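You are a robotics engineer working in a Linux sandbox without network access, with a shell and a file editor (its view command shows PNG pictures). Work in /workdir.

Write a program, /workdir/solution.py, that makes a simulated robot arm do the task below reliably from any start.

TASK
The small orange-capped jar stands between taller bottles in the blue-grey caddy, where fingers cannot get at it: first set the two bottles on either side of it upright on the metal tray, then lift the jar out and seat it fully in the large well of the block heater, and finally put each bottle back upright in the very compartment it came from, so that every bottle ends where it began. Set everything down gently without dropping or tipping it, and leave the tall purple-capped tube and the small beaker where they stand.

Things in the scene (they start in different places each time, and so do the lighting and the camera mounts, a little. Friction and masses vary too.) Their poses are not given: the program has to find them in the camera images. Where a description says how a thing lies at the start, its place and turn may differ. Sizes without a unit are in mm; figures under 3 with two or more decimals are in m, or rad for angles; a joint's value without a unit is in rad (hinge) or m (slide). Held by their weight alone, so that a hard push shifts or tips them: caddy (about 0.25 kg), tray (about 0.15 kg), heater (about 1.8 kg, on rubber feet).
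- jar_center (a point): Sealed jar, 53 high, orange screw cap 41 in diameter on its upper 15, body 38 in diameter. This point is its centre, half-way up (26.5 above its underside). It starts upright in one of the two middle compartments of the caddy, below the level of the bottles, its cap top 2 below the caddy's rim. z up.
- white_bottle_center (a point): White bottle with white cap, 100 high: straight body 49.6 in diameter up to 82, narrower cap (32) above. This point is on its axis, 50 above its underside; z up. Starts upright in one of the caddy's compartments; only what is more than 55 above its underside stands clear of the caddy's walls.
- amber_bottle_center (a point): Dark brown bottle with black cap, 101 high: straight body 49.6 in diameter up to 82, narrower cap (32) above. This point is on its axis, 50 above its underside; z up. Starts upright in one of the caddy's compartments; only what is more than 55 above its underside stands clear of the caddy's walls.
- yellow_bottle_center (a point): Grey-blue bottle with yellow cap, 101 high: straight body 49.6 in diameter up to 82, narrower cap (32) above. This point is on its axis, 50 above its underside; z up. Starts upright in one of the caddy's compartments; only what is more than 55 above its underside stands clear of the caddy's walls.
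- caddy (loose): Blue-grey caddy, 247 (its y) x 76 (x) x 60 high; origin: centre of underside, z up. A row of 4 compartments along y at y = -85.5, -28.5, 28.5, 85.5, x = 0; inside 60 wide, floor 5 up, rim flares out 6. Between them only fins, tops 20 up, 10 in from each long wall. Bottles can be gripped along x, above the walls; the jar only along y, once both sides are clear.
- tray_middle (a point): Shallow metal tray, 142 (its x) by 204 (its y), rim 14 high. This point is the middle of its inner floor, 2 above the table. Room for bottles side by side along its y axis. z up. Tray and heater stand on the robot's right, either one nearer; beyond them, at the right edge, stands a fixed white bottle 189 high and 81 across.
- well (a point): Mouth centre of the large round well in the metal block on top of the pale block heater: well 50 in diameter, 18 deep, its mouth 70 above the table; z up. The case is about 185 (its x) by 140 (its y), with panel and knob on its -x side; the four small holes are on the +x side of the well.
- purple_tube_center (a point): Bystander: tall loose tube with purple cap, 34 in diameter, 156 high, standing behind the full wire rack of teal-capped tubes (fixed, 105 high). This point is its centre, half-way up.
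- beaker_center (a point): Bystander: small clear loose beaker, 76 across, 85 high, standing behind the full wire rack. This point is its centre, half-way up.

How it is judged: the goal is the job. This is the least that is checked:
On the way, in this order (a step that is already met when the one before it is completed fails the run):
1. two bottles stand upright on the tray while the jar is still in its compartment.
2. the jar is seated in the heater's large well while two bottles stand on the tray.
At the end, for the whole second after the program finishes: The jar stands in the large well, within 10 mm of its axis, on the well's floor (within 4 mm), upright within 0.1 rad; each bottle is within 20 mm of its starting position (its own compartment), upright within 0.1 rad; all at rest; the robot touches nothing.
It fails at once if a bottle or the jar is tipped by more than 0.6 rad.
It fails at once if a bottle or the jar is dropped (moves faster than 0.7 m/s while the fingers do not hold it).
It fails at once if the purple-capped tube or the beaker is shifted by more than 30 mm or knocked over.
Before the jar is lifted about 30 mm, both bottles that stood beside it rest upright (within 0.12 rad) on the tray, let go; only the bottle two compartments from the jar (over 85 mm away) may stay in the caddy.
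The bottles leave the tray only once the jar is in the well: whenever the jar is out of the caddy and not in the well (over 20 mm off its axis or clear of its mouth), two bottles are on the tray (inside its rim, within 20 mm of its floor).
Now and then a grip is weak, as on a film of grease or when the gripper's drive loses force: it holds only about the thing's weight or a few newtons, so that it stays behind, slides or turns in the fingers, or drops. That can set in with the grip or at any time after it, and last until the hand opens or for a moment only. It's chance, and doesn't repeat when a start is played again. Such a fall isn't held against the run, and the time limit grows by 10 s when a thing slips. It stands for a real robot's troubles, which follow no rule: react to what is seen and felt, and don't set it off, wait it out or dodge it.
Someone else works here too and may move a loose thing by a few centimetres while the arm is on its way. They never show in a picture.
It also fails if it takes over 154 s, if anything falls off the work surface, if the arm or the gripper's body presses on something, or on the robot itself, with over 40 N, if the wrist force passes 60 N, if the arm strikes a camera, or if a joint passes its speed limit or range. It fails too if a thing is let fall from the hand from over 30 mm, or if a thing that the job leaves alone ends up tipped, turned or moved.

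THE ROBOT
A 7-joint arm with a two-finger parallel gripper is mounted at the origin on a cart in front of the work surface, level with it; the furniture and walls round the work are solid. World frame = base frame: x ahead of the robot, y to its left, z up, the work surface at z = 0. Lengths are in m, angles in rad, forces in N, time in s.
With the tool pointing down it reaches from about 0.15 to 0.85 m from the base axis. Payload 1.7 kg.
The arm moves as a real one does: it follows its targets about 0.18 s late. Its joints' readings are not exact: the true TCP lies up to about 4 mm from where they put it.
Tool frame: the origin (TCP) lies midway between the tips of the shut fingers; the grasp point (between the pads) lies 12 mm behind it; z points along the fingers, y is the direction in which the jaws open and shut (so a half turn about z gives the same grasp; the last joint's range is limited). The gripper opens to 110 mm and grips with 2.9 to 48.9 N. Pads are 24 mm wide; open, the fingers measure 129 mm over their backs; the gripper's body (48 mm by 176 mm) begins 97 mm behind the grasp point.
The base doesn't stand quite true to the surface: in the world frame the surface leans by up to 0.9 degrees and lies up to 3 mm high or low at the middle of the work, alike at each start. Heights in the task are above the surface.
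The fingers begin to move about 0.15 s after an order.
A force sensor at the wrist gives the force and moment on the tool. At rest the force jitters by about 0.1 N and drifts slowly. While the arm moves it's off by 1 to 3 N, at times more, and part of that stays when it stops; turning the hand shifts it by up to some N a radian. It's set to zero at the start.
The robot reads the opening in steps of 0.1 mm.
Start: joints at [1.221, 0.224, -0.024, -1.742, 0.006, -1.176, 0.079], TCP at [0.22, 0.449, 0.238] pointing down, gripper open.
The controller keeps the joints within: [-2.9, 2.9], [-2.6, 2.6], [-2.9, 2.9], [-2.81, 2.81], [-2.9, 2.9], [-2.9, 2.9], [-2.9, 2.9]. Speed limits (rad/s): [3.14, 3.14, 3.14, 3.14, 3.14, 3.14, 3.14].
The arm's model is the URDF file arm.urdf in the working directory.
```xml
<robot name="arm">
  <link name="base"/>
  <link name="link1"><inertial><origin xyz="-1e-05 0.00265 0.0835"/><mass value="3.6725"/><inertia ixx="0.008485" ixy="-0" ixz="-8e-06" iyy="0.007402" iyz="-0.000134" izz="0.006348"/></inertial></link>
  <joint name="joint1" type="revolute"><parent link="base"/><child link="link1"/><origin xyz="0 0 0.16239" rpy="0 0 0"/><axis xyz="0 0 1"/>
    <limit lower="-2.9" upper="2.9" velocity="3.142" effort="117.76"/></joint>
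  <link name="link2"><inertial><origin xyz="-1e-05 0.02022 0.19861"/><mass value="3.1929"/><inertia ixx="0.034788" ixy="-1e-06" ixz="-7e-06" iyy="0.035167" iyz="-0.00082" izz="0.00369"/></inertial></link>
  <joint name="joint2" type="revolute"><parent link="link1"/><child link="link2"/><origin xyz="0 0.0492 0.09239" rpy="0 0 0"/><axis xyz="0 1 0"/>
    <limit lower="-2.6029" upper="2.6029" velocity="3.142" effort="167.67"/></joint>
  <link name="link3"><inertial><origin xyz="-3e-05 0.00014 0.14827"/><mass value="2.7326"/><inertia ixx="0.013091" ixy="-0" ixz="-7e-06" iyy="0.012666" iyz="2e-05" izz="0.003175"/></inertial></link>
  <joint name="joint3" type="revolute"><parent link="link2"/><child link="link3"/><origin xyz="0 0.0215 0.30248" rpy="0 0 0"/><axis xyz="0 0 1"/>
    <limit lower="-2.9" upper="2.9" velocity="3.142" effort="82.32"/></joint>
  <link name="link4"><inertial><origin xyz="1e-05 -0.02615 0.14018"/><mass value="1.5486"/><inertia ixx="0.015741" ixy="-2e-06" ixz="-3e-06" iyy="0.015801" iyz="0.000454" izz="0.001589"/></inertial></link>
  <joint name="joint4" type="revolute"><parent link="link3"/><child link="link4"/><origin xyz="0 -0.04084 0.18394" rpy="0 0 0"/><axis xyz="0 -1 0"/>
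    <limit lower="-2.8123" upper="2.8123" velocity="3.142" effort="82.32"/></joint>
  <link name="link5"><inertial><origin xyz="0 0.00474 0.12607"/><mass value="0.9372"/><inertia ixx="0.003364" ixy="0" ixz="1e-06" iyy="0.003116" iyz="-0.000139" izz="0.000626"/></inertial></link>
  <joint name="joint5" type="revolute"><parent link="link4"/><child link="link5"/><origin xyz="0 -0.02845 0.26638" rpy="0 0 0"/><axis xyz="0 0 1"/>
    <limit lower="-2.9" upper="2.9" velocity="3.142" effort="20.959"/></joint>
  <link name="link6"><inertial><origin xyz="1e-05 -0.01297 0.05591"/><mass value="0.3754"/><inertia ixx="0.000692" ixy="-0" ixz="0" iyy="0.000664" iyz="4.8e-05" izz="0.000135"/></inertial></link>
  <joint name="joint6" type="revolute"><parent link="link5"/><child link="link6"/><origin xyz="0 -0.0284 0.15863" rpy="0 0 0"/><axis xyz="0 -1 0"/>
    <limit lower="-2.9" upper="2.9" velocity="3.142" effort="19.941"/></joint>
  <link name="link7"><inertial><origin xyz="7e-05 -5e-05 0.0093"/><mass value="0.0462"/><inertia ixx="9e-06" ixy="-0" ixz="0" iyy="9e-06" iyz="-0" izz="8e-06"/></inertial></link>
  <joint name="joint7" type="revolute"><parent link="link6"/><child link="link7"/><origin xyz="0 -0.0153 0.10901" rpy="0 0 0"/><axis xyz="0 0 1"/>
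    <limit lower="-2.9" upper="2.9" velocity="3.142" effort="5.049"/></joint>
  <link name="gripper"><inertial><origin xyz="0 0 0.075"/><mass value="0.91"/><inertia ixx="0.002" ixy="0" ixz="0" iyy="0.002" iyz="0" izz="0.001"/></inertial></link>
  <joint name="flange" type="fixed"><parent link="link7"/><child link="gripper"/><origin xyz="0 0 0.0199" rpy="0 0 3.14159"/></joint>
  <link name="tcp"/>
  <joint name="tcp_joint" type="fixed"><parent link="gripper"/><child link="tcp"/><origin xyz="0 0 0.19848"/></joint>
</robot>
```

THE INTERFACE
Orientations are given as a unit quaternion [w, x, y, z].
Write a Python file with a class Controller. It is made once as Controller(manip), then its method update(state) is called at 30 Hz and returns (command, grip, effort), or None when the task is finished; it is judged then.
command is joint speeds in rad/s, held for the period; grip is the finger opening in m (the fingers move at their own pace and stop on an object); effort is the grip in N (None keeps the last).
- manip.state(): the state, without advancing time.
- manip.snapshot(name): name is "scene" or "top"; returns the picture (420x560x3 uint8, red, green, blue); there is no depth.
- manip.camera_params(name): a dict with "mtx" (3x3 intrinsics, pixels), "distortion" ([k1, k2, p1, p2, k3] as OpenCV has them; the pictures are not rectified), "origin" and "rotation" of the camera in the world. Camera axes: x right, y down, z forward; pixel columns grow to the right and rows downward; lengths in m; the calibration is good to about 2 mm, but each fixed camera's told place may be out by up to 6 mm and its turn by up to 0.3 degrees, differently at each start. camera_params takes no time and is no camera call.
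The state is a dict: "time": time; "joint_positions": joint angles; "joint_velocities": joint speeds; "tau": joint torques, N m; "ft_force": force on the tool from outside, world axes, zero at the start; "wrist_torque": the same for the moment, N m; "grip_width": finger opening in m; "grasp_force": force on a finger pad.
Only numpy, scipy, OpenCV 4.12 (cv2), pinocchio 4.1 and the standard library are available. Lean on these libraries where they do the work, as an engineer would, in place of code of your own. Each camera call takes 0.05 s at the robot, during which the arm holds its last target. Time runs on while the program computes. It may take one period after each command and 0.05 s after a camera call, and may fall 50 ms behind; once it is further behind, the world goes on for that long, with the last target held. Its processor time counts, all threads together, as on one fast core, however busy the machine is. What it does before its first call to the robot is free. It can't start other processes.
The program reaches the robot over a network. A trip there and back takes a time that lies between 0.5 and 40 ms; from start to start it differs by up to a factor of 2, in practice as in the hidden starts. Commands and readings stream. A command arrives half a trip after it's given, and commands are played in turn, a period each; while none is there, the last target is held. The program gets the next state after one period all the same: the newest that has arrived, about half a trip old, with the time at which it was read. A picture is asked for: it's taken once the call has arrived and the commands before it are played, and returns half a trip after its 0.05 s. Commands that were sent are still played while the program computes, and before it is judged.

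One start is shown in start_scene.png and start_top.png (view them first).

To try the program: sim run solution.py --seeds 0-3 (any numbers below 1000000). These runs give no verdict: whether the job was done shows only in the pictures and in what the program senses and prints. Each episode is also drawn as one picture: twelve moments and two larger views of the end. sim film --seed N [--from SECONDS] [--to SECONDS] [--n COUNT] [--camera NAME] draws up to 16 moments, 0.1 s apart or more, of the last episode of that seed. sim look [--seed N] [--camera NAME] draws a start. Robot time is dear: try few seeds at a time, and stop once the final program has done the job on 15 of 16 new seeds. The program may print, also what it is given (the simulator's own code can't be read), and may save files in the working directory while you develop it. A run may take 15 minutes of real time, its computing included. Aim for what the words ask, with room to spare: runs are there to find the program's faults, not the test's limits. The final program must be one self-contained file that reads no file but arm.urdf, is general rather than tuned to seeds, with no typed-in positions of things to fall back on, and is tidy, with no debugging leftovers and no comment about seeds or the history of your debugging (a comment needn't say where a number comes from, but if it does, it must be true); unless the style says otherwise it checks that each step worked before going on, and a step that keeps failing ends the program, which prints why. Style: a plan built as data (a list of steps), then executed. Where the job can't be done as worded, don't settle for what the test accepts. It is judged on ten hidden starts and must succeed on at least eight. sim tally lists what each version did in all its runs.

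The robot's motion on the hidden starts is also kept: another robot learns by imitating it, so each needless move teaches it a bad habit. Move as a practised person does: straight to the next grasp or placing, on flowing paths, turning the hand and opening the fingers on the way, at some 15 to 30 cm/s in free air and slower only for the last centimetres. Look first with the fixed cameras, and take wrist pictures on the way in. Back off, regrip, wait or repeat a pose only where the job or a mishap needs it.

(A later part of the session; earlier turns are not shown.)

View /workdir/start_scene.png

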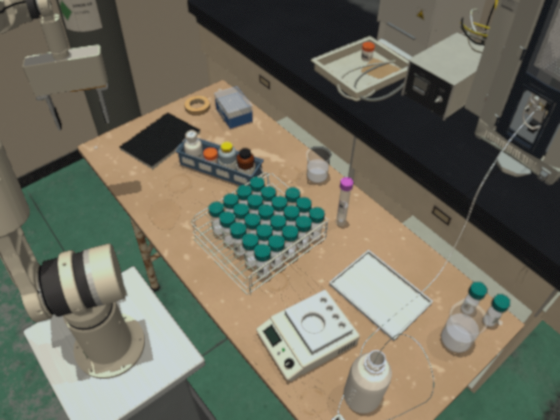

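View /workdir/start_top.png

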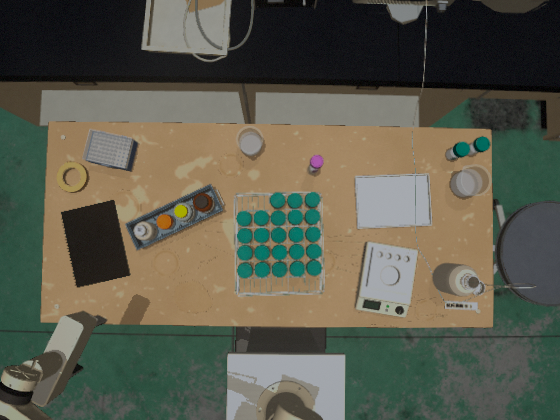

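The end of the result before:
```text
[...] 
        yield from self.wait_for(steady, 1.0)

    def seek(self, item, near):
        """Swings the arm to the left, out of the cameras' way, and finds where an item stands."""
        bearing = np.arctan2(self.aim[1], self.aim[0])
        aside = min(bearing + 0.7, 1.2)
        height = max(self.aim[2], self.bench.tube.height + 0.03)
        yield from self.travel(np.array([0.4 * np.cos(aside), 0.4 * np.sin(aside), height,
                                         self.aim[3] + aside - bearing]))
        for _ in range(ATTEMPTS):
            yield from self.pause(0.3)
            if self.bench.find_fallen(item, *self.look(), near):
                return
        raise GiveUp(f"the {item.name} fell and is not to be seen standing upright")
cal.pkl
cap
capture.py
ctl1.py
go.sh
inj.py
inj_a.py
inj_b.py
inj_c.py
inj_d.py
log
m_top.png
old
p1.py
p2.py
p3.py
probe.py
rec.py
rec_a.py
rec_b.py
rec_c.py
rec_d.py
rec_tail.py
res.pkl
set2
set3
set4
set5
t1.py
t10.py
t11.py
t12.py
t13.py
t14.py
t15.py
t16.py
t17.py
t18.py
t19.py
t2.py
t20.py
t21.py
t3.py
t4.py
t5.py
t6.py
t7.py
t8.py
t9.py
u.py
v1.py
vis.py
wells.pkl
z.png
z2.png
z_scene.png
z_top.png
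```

```bash
cd /workdir && cat > dev/mont.py <<'E'
import cv2,glob,numpy as np
fs=sorted(glob.glob('pics/film_111_10?.png')+glob.glob('pics/film_119_1??.png'),key=lambda f:f[-7:])
for k in range(4):
    rows=[]
    for f in fs[4*k:4*k+4]:
        im=cv2.imread(f)[675:]
        a=im[110:370,110:560]; b=im[110:370,780:1100]
        r=cv2.resize(np.hstack([a,b]),None,fx=1.6,fy=1.6,interpolation=cv2.INTER_CUBIC)
        cv2.putText(r,f[-7:-4],(5,25),0,0.9,(0,255,255),2); rows.append(r)
    cv2.imwrite(f'dev/m{k}.png',np.vstack(rows))
im=cv2.imread('pics/film_119_115.png')[675:]
a=cv2.resize(im[160:270,170:280],None,fx=6,fy=6,interpolation=cv2.INTER_CUBIC)
b=cv2.resize(im[115:225,805:915],None,fx=6,fy=6,interpolation=cv2.INTER_CUBIC)
cv2.imwrite('dev/z.png',np.hstack([a,b]))
E
python3 dev/mont.py
```

View /workdir/dev/z.png

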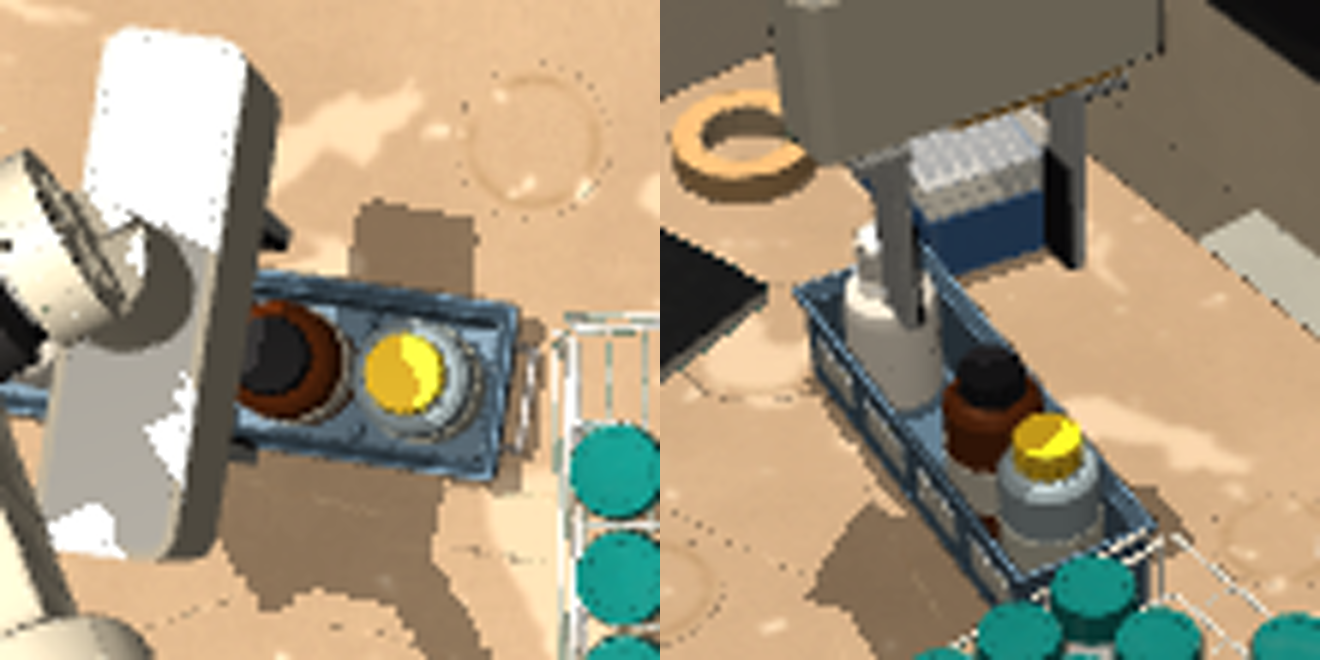

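View /workdir/dev/m0.png

View /workdir/dev/m1.png

View /workdir/dev/m2.png

View /workdir/dev/m3.png

```bash
cd /workdir && sim tally 2>&1 | tail -70
```

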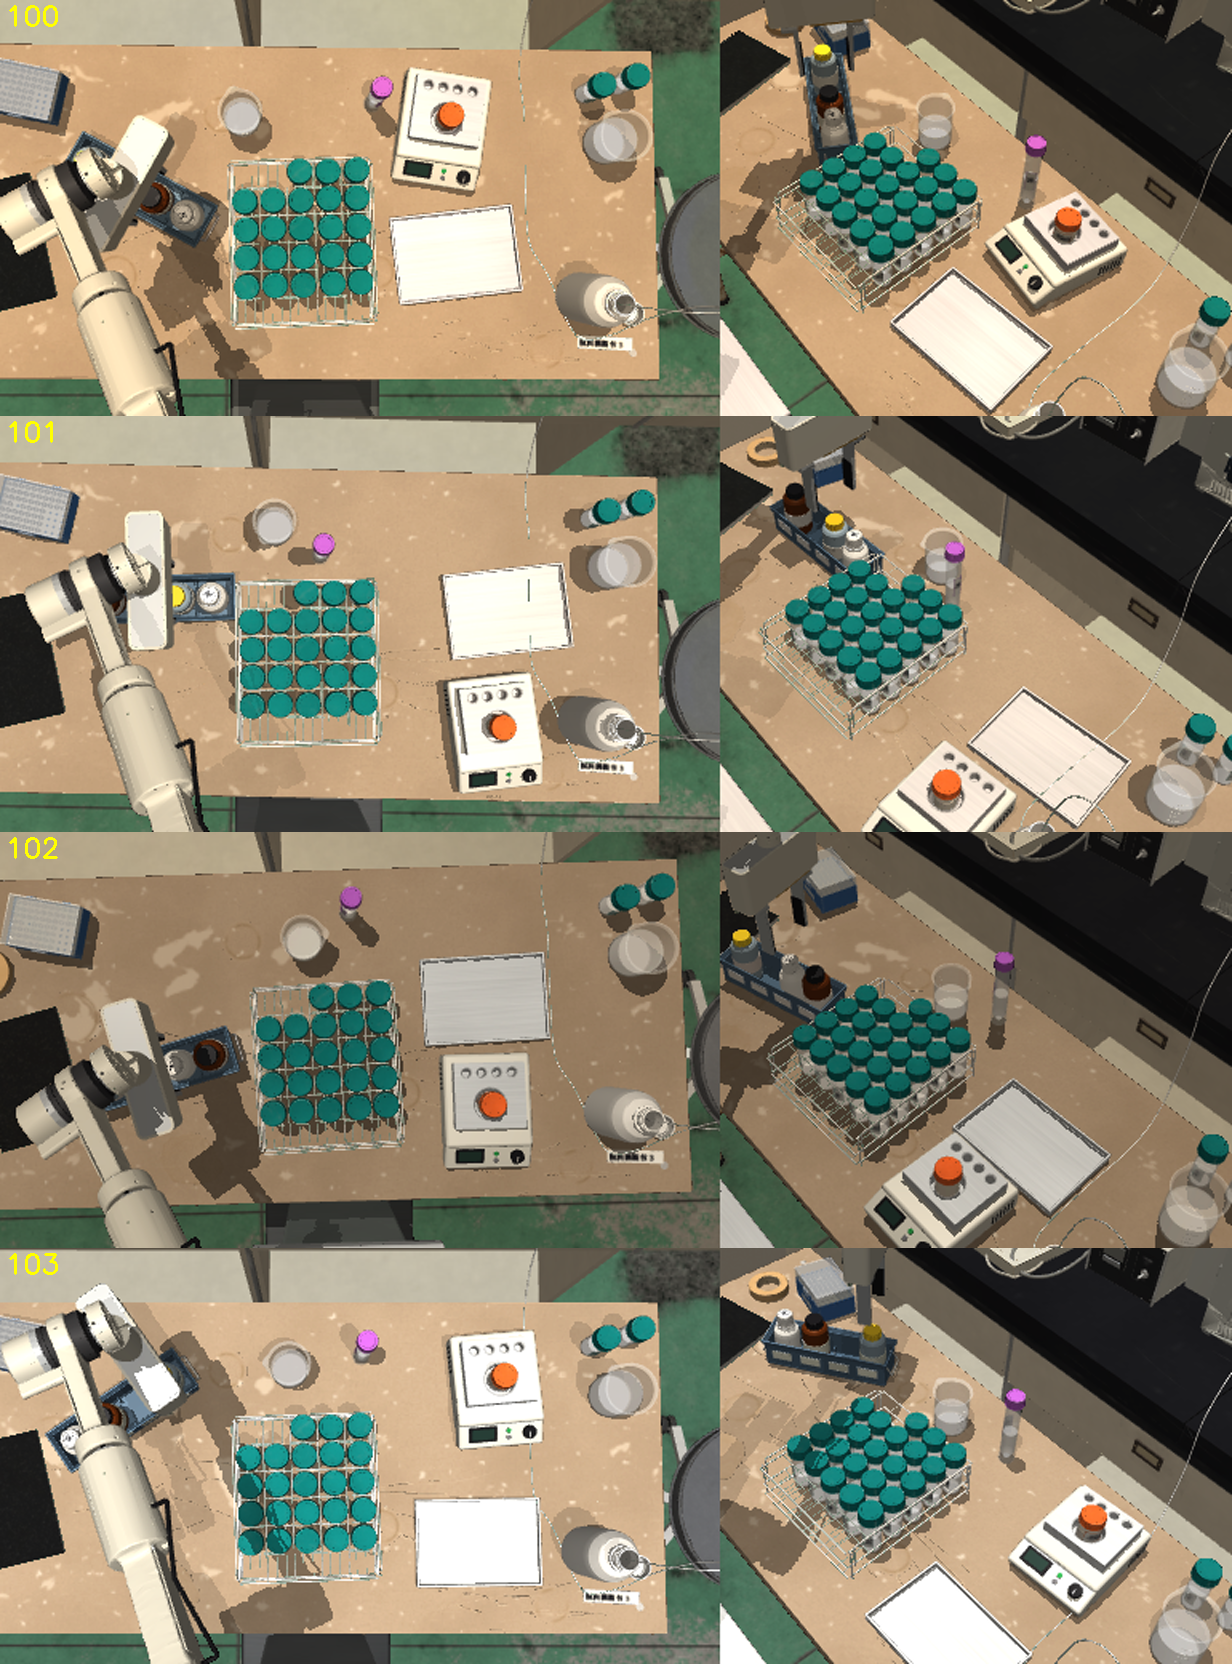

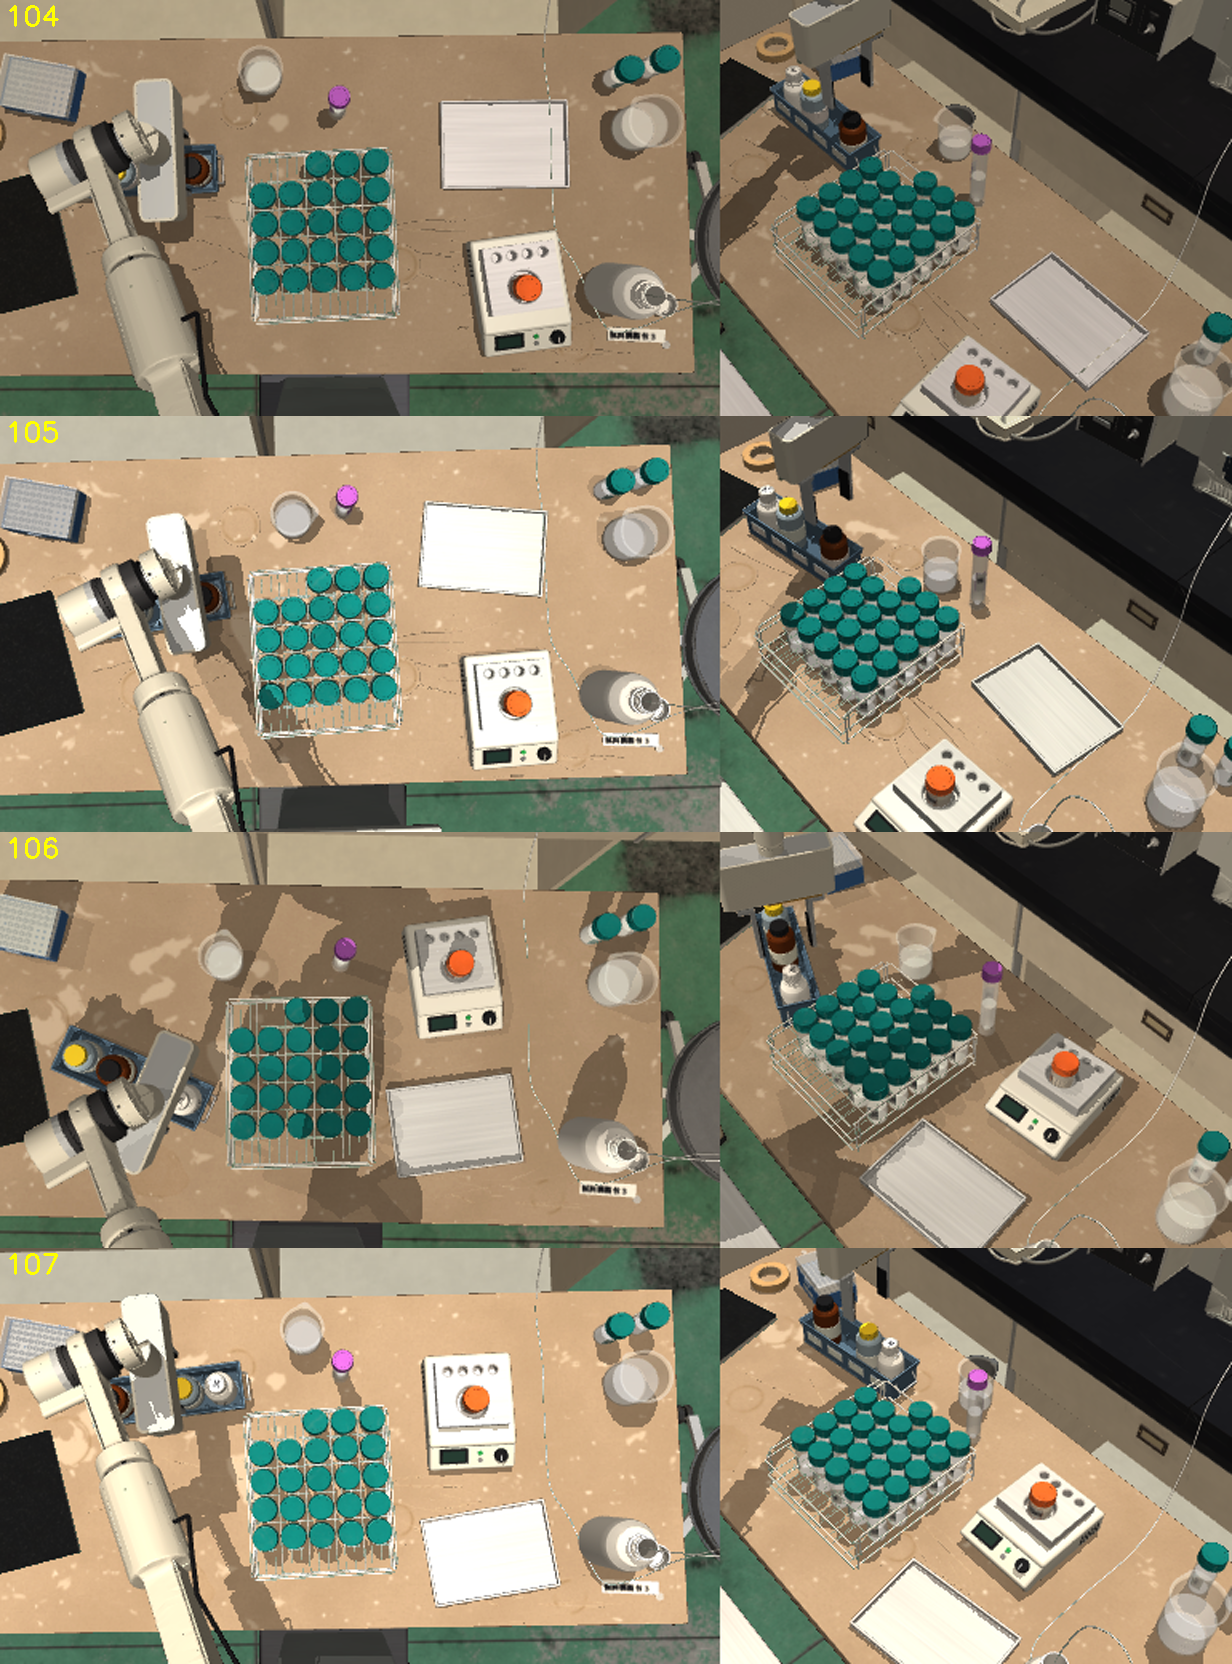

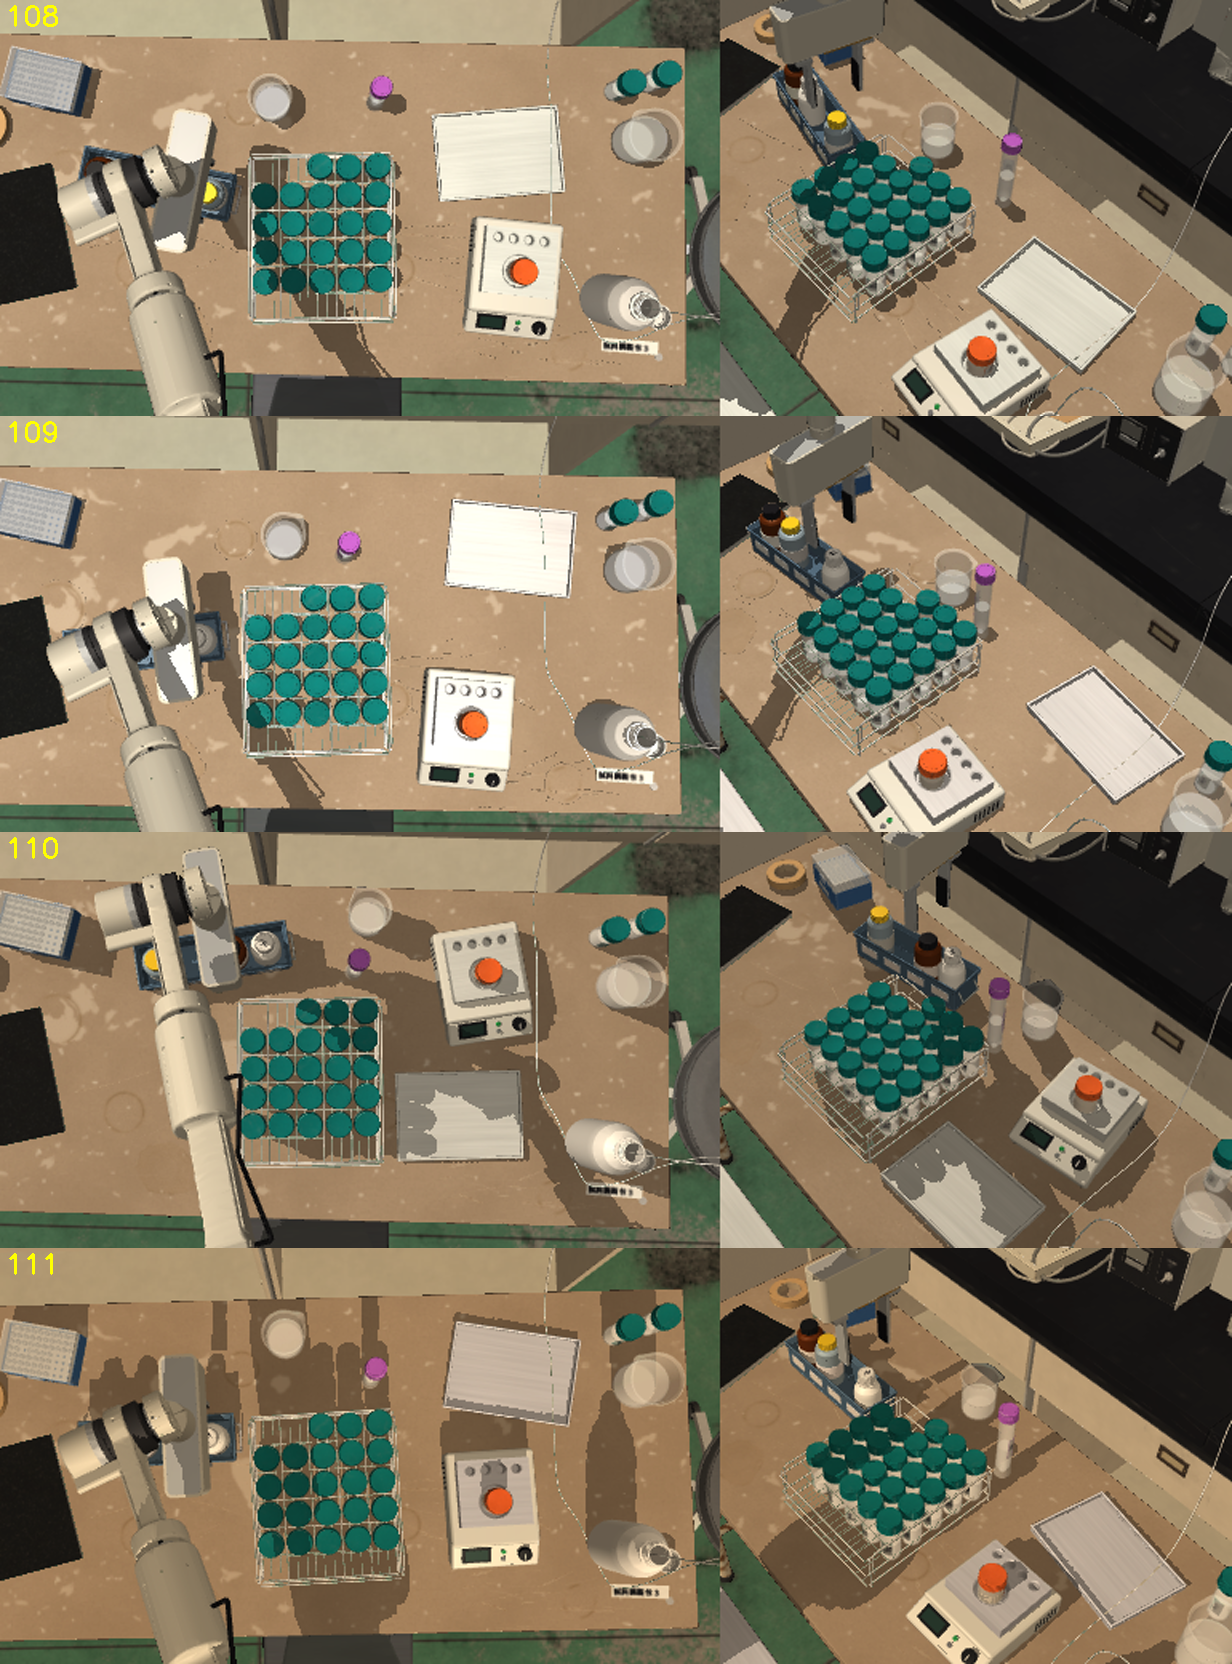

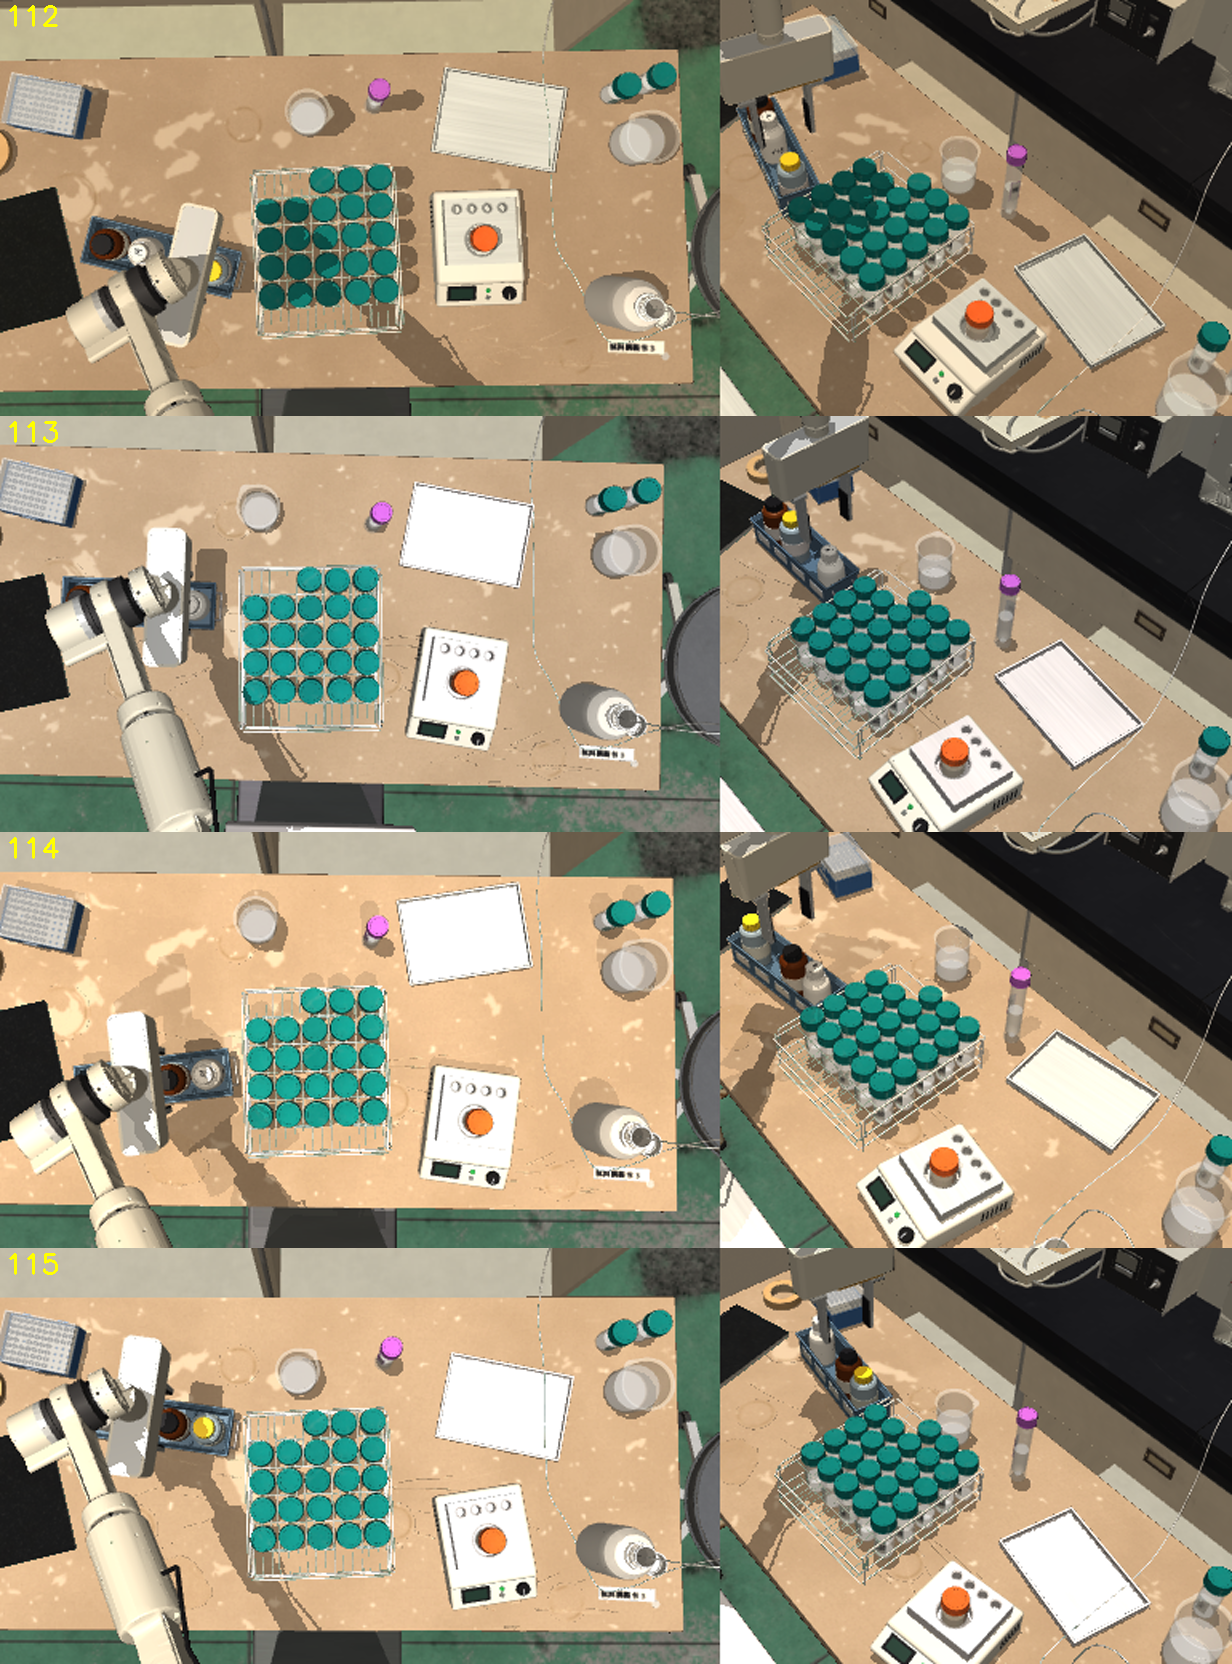

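```text
versions 1-7: 46 runs
version 8, dev/rec.py: 8 runs, on seeds 11,13,16-20,22; peak wrist force 26 N, highest fall 4 mm, largest shift of a thing to be left alone 521 mm
version 9, dev/capture.py: 40 runs, on seeds 1000-1039; peak wrist force 0 N, highest fall 0 mm, largest shift of a thing to be left alone 0 mm
version 10, dev/rec_a.py: 1 runs, on seeds 22; peak wrist force 38 N, highest fall 0 mm, largest shift of a thing to be left alone 1 mm
version 11, dev/rec_b.py: 1 runs, on seeds 21; peak wrist force 30 N, highest fall 49 mm, largest shift of a thing to be left alone 1 mm
version 12, dev/rec_c.py: 1 runs, on seeds 23; peak wrist force 6 N, highest fall 33 mm, largest shift of a thing to be left alone 517 mm
version 13, dev/rec_d.py: 1 runs, on seeds 25; peak wrist force 18 N, highest fall 818 mm, largest shift of a thing to be left alone 572 mm
version 14, dev/rec_a.py: 1 runs, on seeds 21; peak wrist force 14 N, highest fall 1 mm, largest shift of a thing to be left alone 547 mm
version 15, dev/rec_b.py: 1 runs, on seeds 24; peak wrist force 44 N, highest fall 31 mm, largest shift of a thing to be left alone 591 mm
version 16, dev/rec_c.py: 1 runs, on seeds 26; peak wrist force 60 N, highest fall 19 mm, largest shift of a thing to be left alone 556 mm
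version 17, dev/rec_a.py: 1 runs, on seeds 21; peak wrist force 18 N, highest fall 0 mm, largest shift of a thing to be left alone 6 mm
version 18, dev/rec_b.py: 1 runs, on seeds 26; peak wrist force 41 N, highest fall 25 mm, largest shift of a thing to be left alone 0 mm
version 19, solution.py as it stands: 16 runs, on seeds 100-115; peak wrist force 15 N, highest fall 0 mm, largest shift of a thing to be left alone 3 mm
```

```bash
cd /workdir && cat > dev/mont2.py <<'E'
import cv2,glob,numpy as np
fs=sorted(glob.glob('pics/film_111_10?.png')+glob.glob('pics/film_119_1??.png'),key=lambda f:f[-7:])
t=[]
for f in fs:
    im=cv2.imread(f)
    r=np.hstack([im[60:125,90:175],im[510:575,990:1075]])
    r=cv2.resize(r,None,fx=3,fy=3,interpolation=cv2.INTER_CUBIC)
    cv2.putText(r,f[-7:-4],(5,188),0,0.7,(0,255,255),2); t.append(cv2.copyMakeBorder(r,3,3,5,5,0))
t+= [np.zeros_like(t[0])]*2
cv2.imwrite('dev/z.png',np.vstack([np.hstack(t[i:i+3]) for i in range(0,18,3)]))
E
python3 dev/mont2.py; md5sum solution.py
```

View /workdir/dev/z.png

```text
59d2f44c2858939c039082a96adb4f0f  solution.py
```

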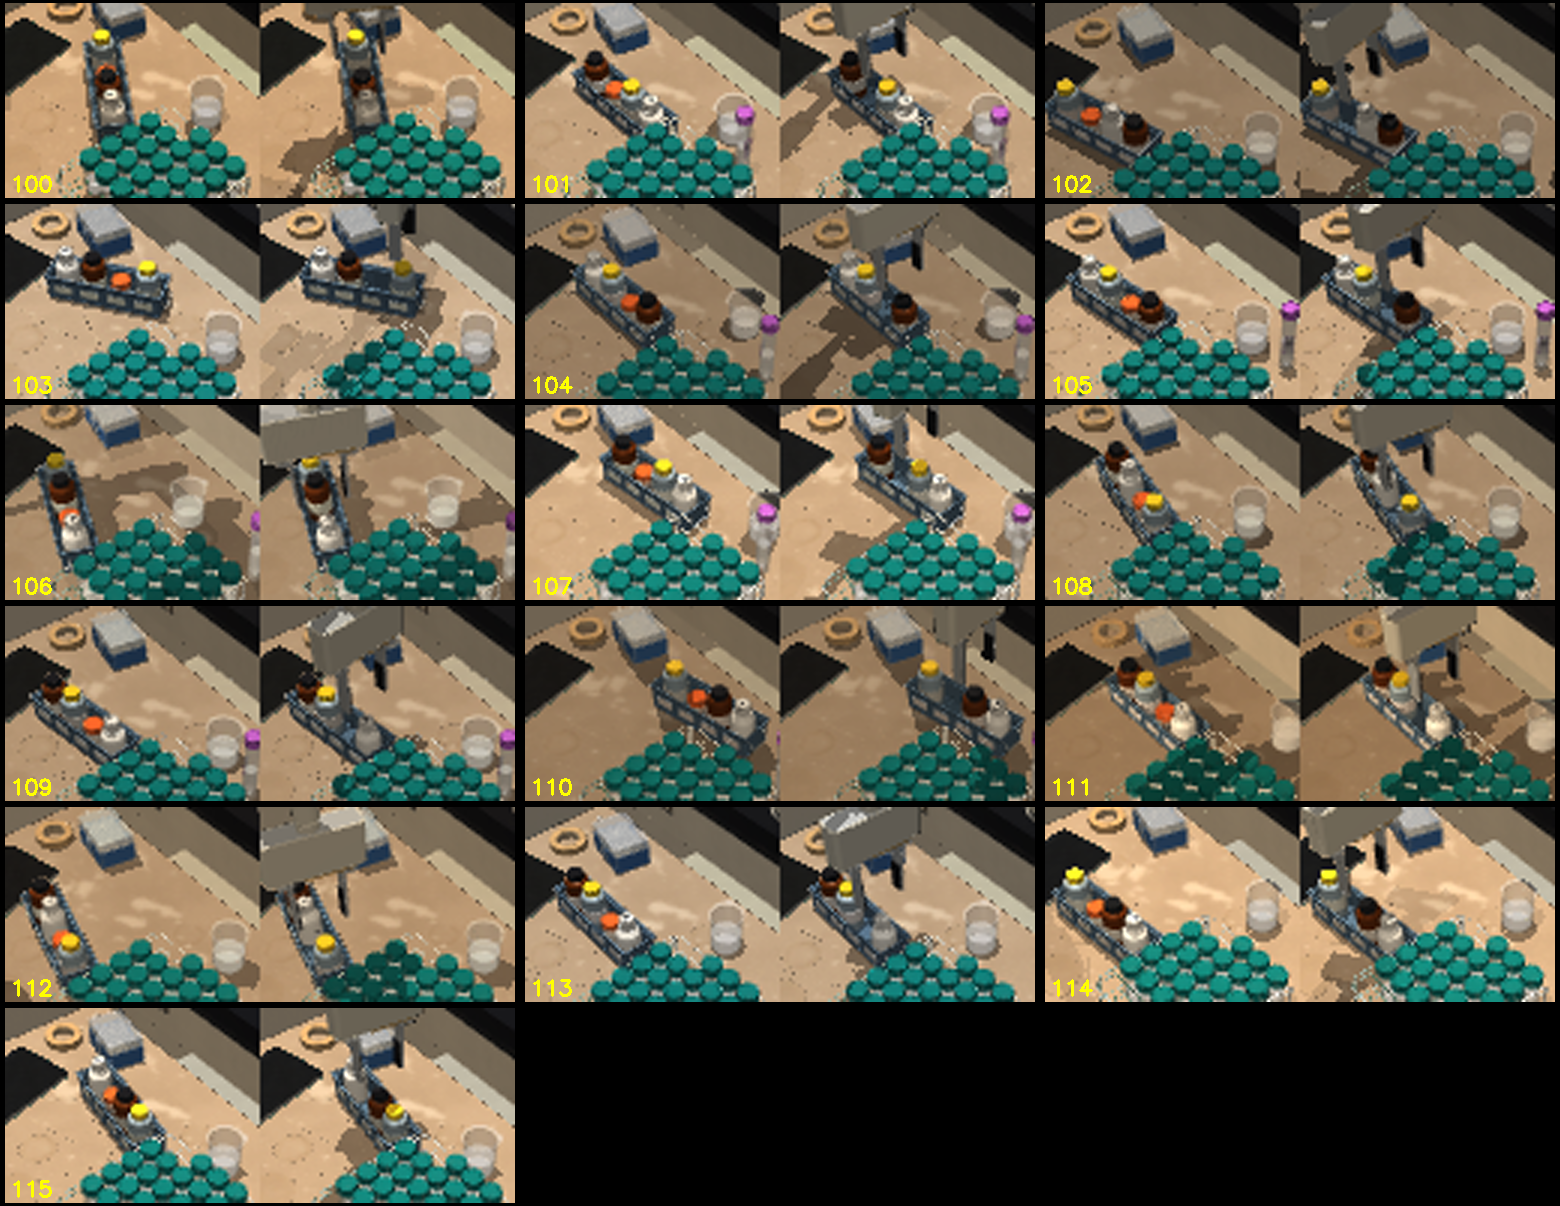

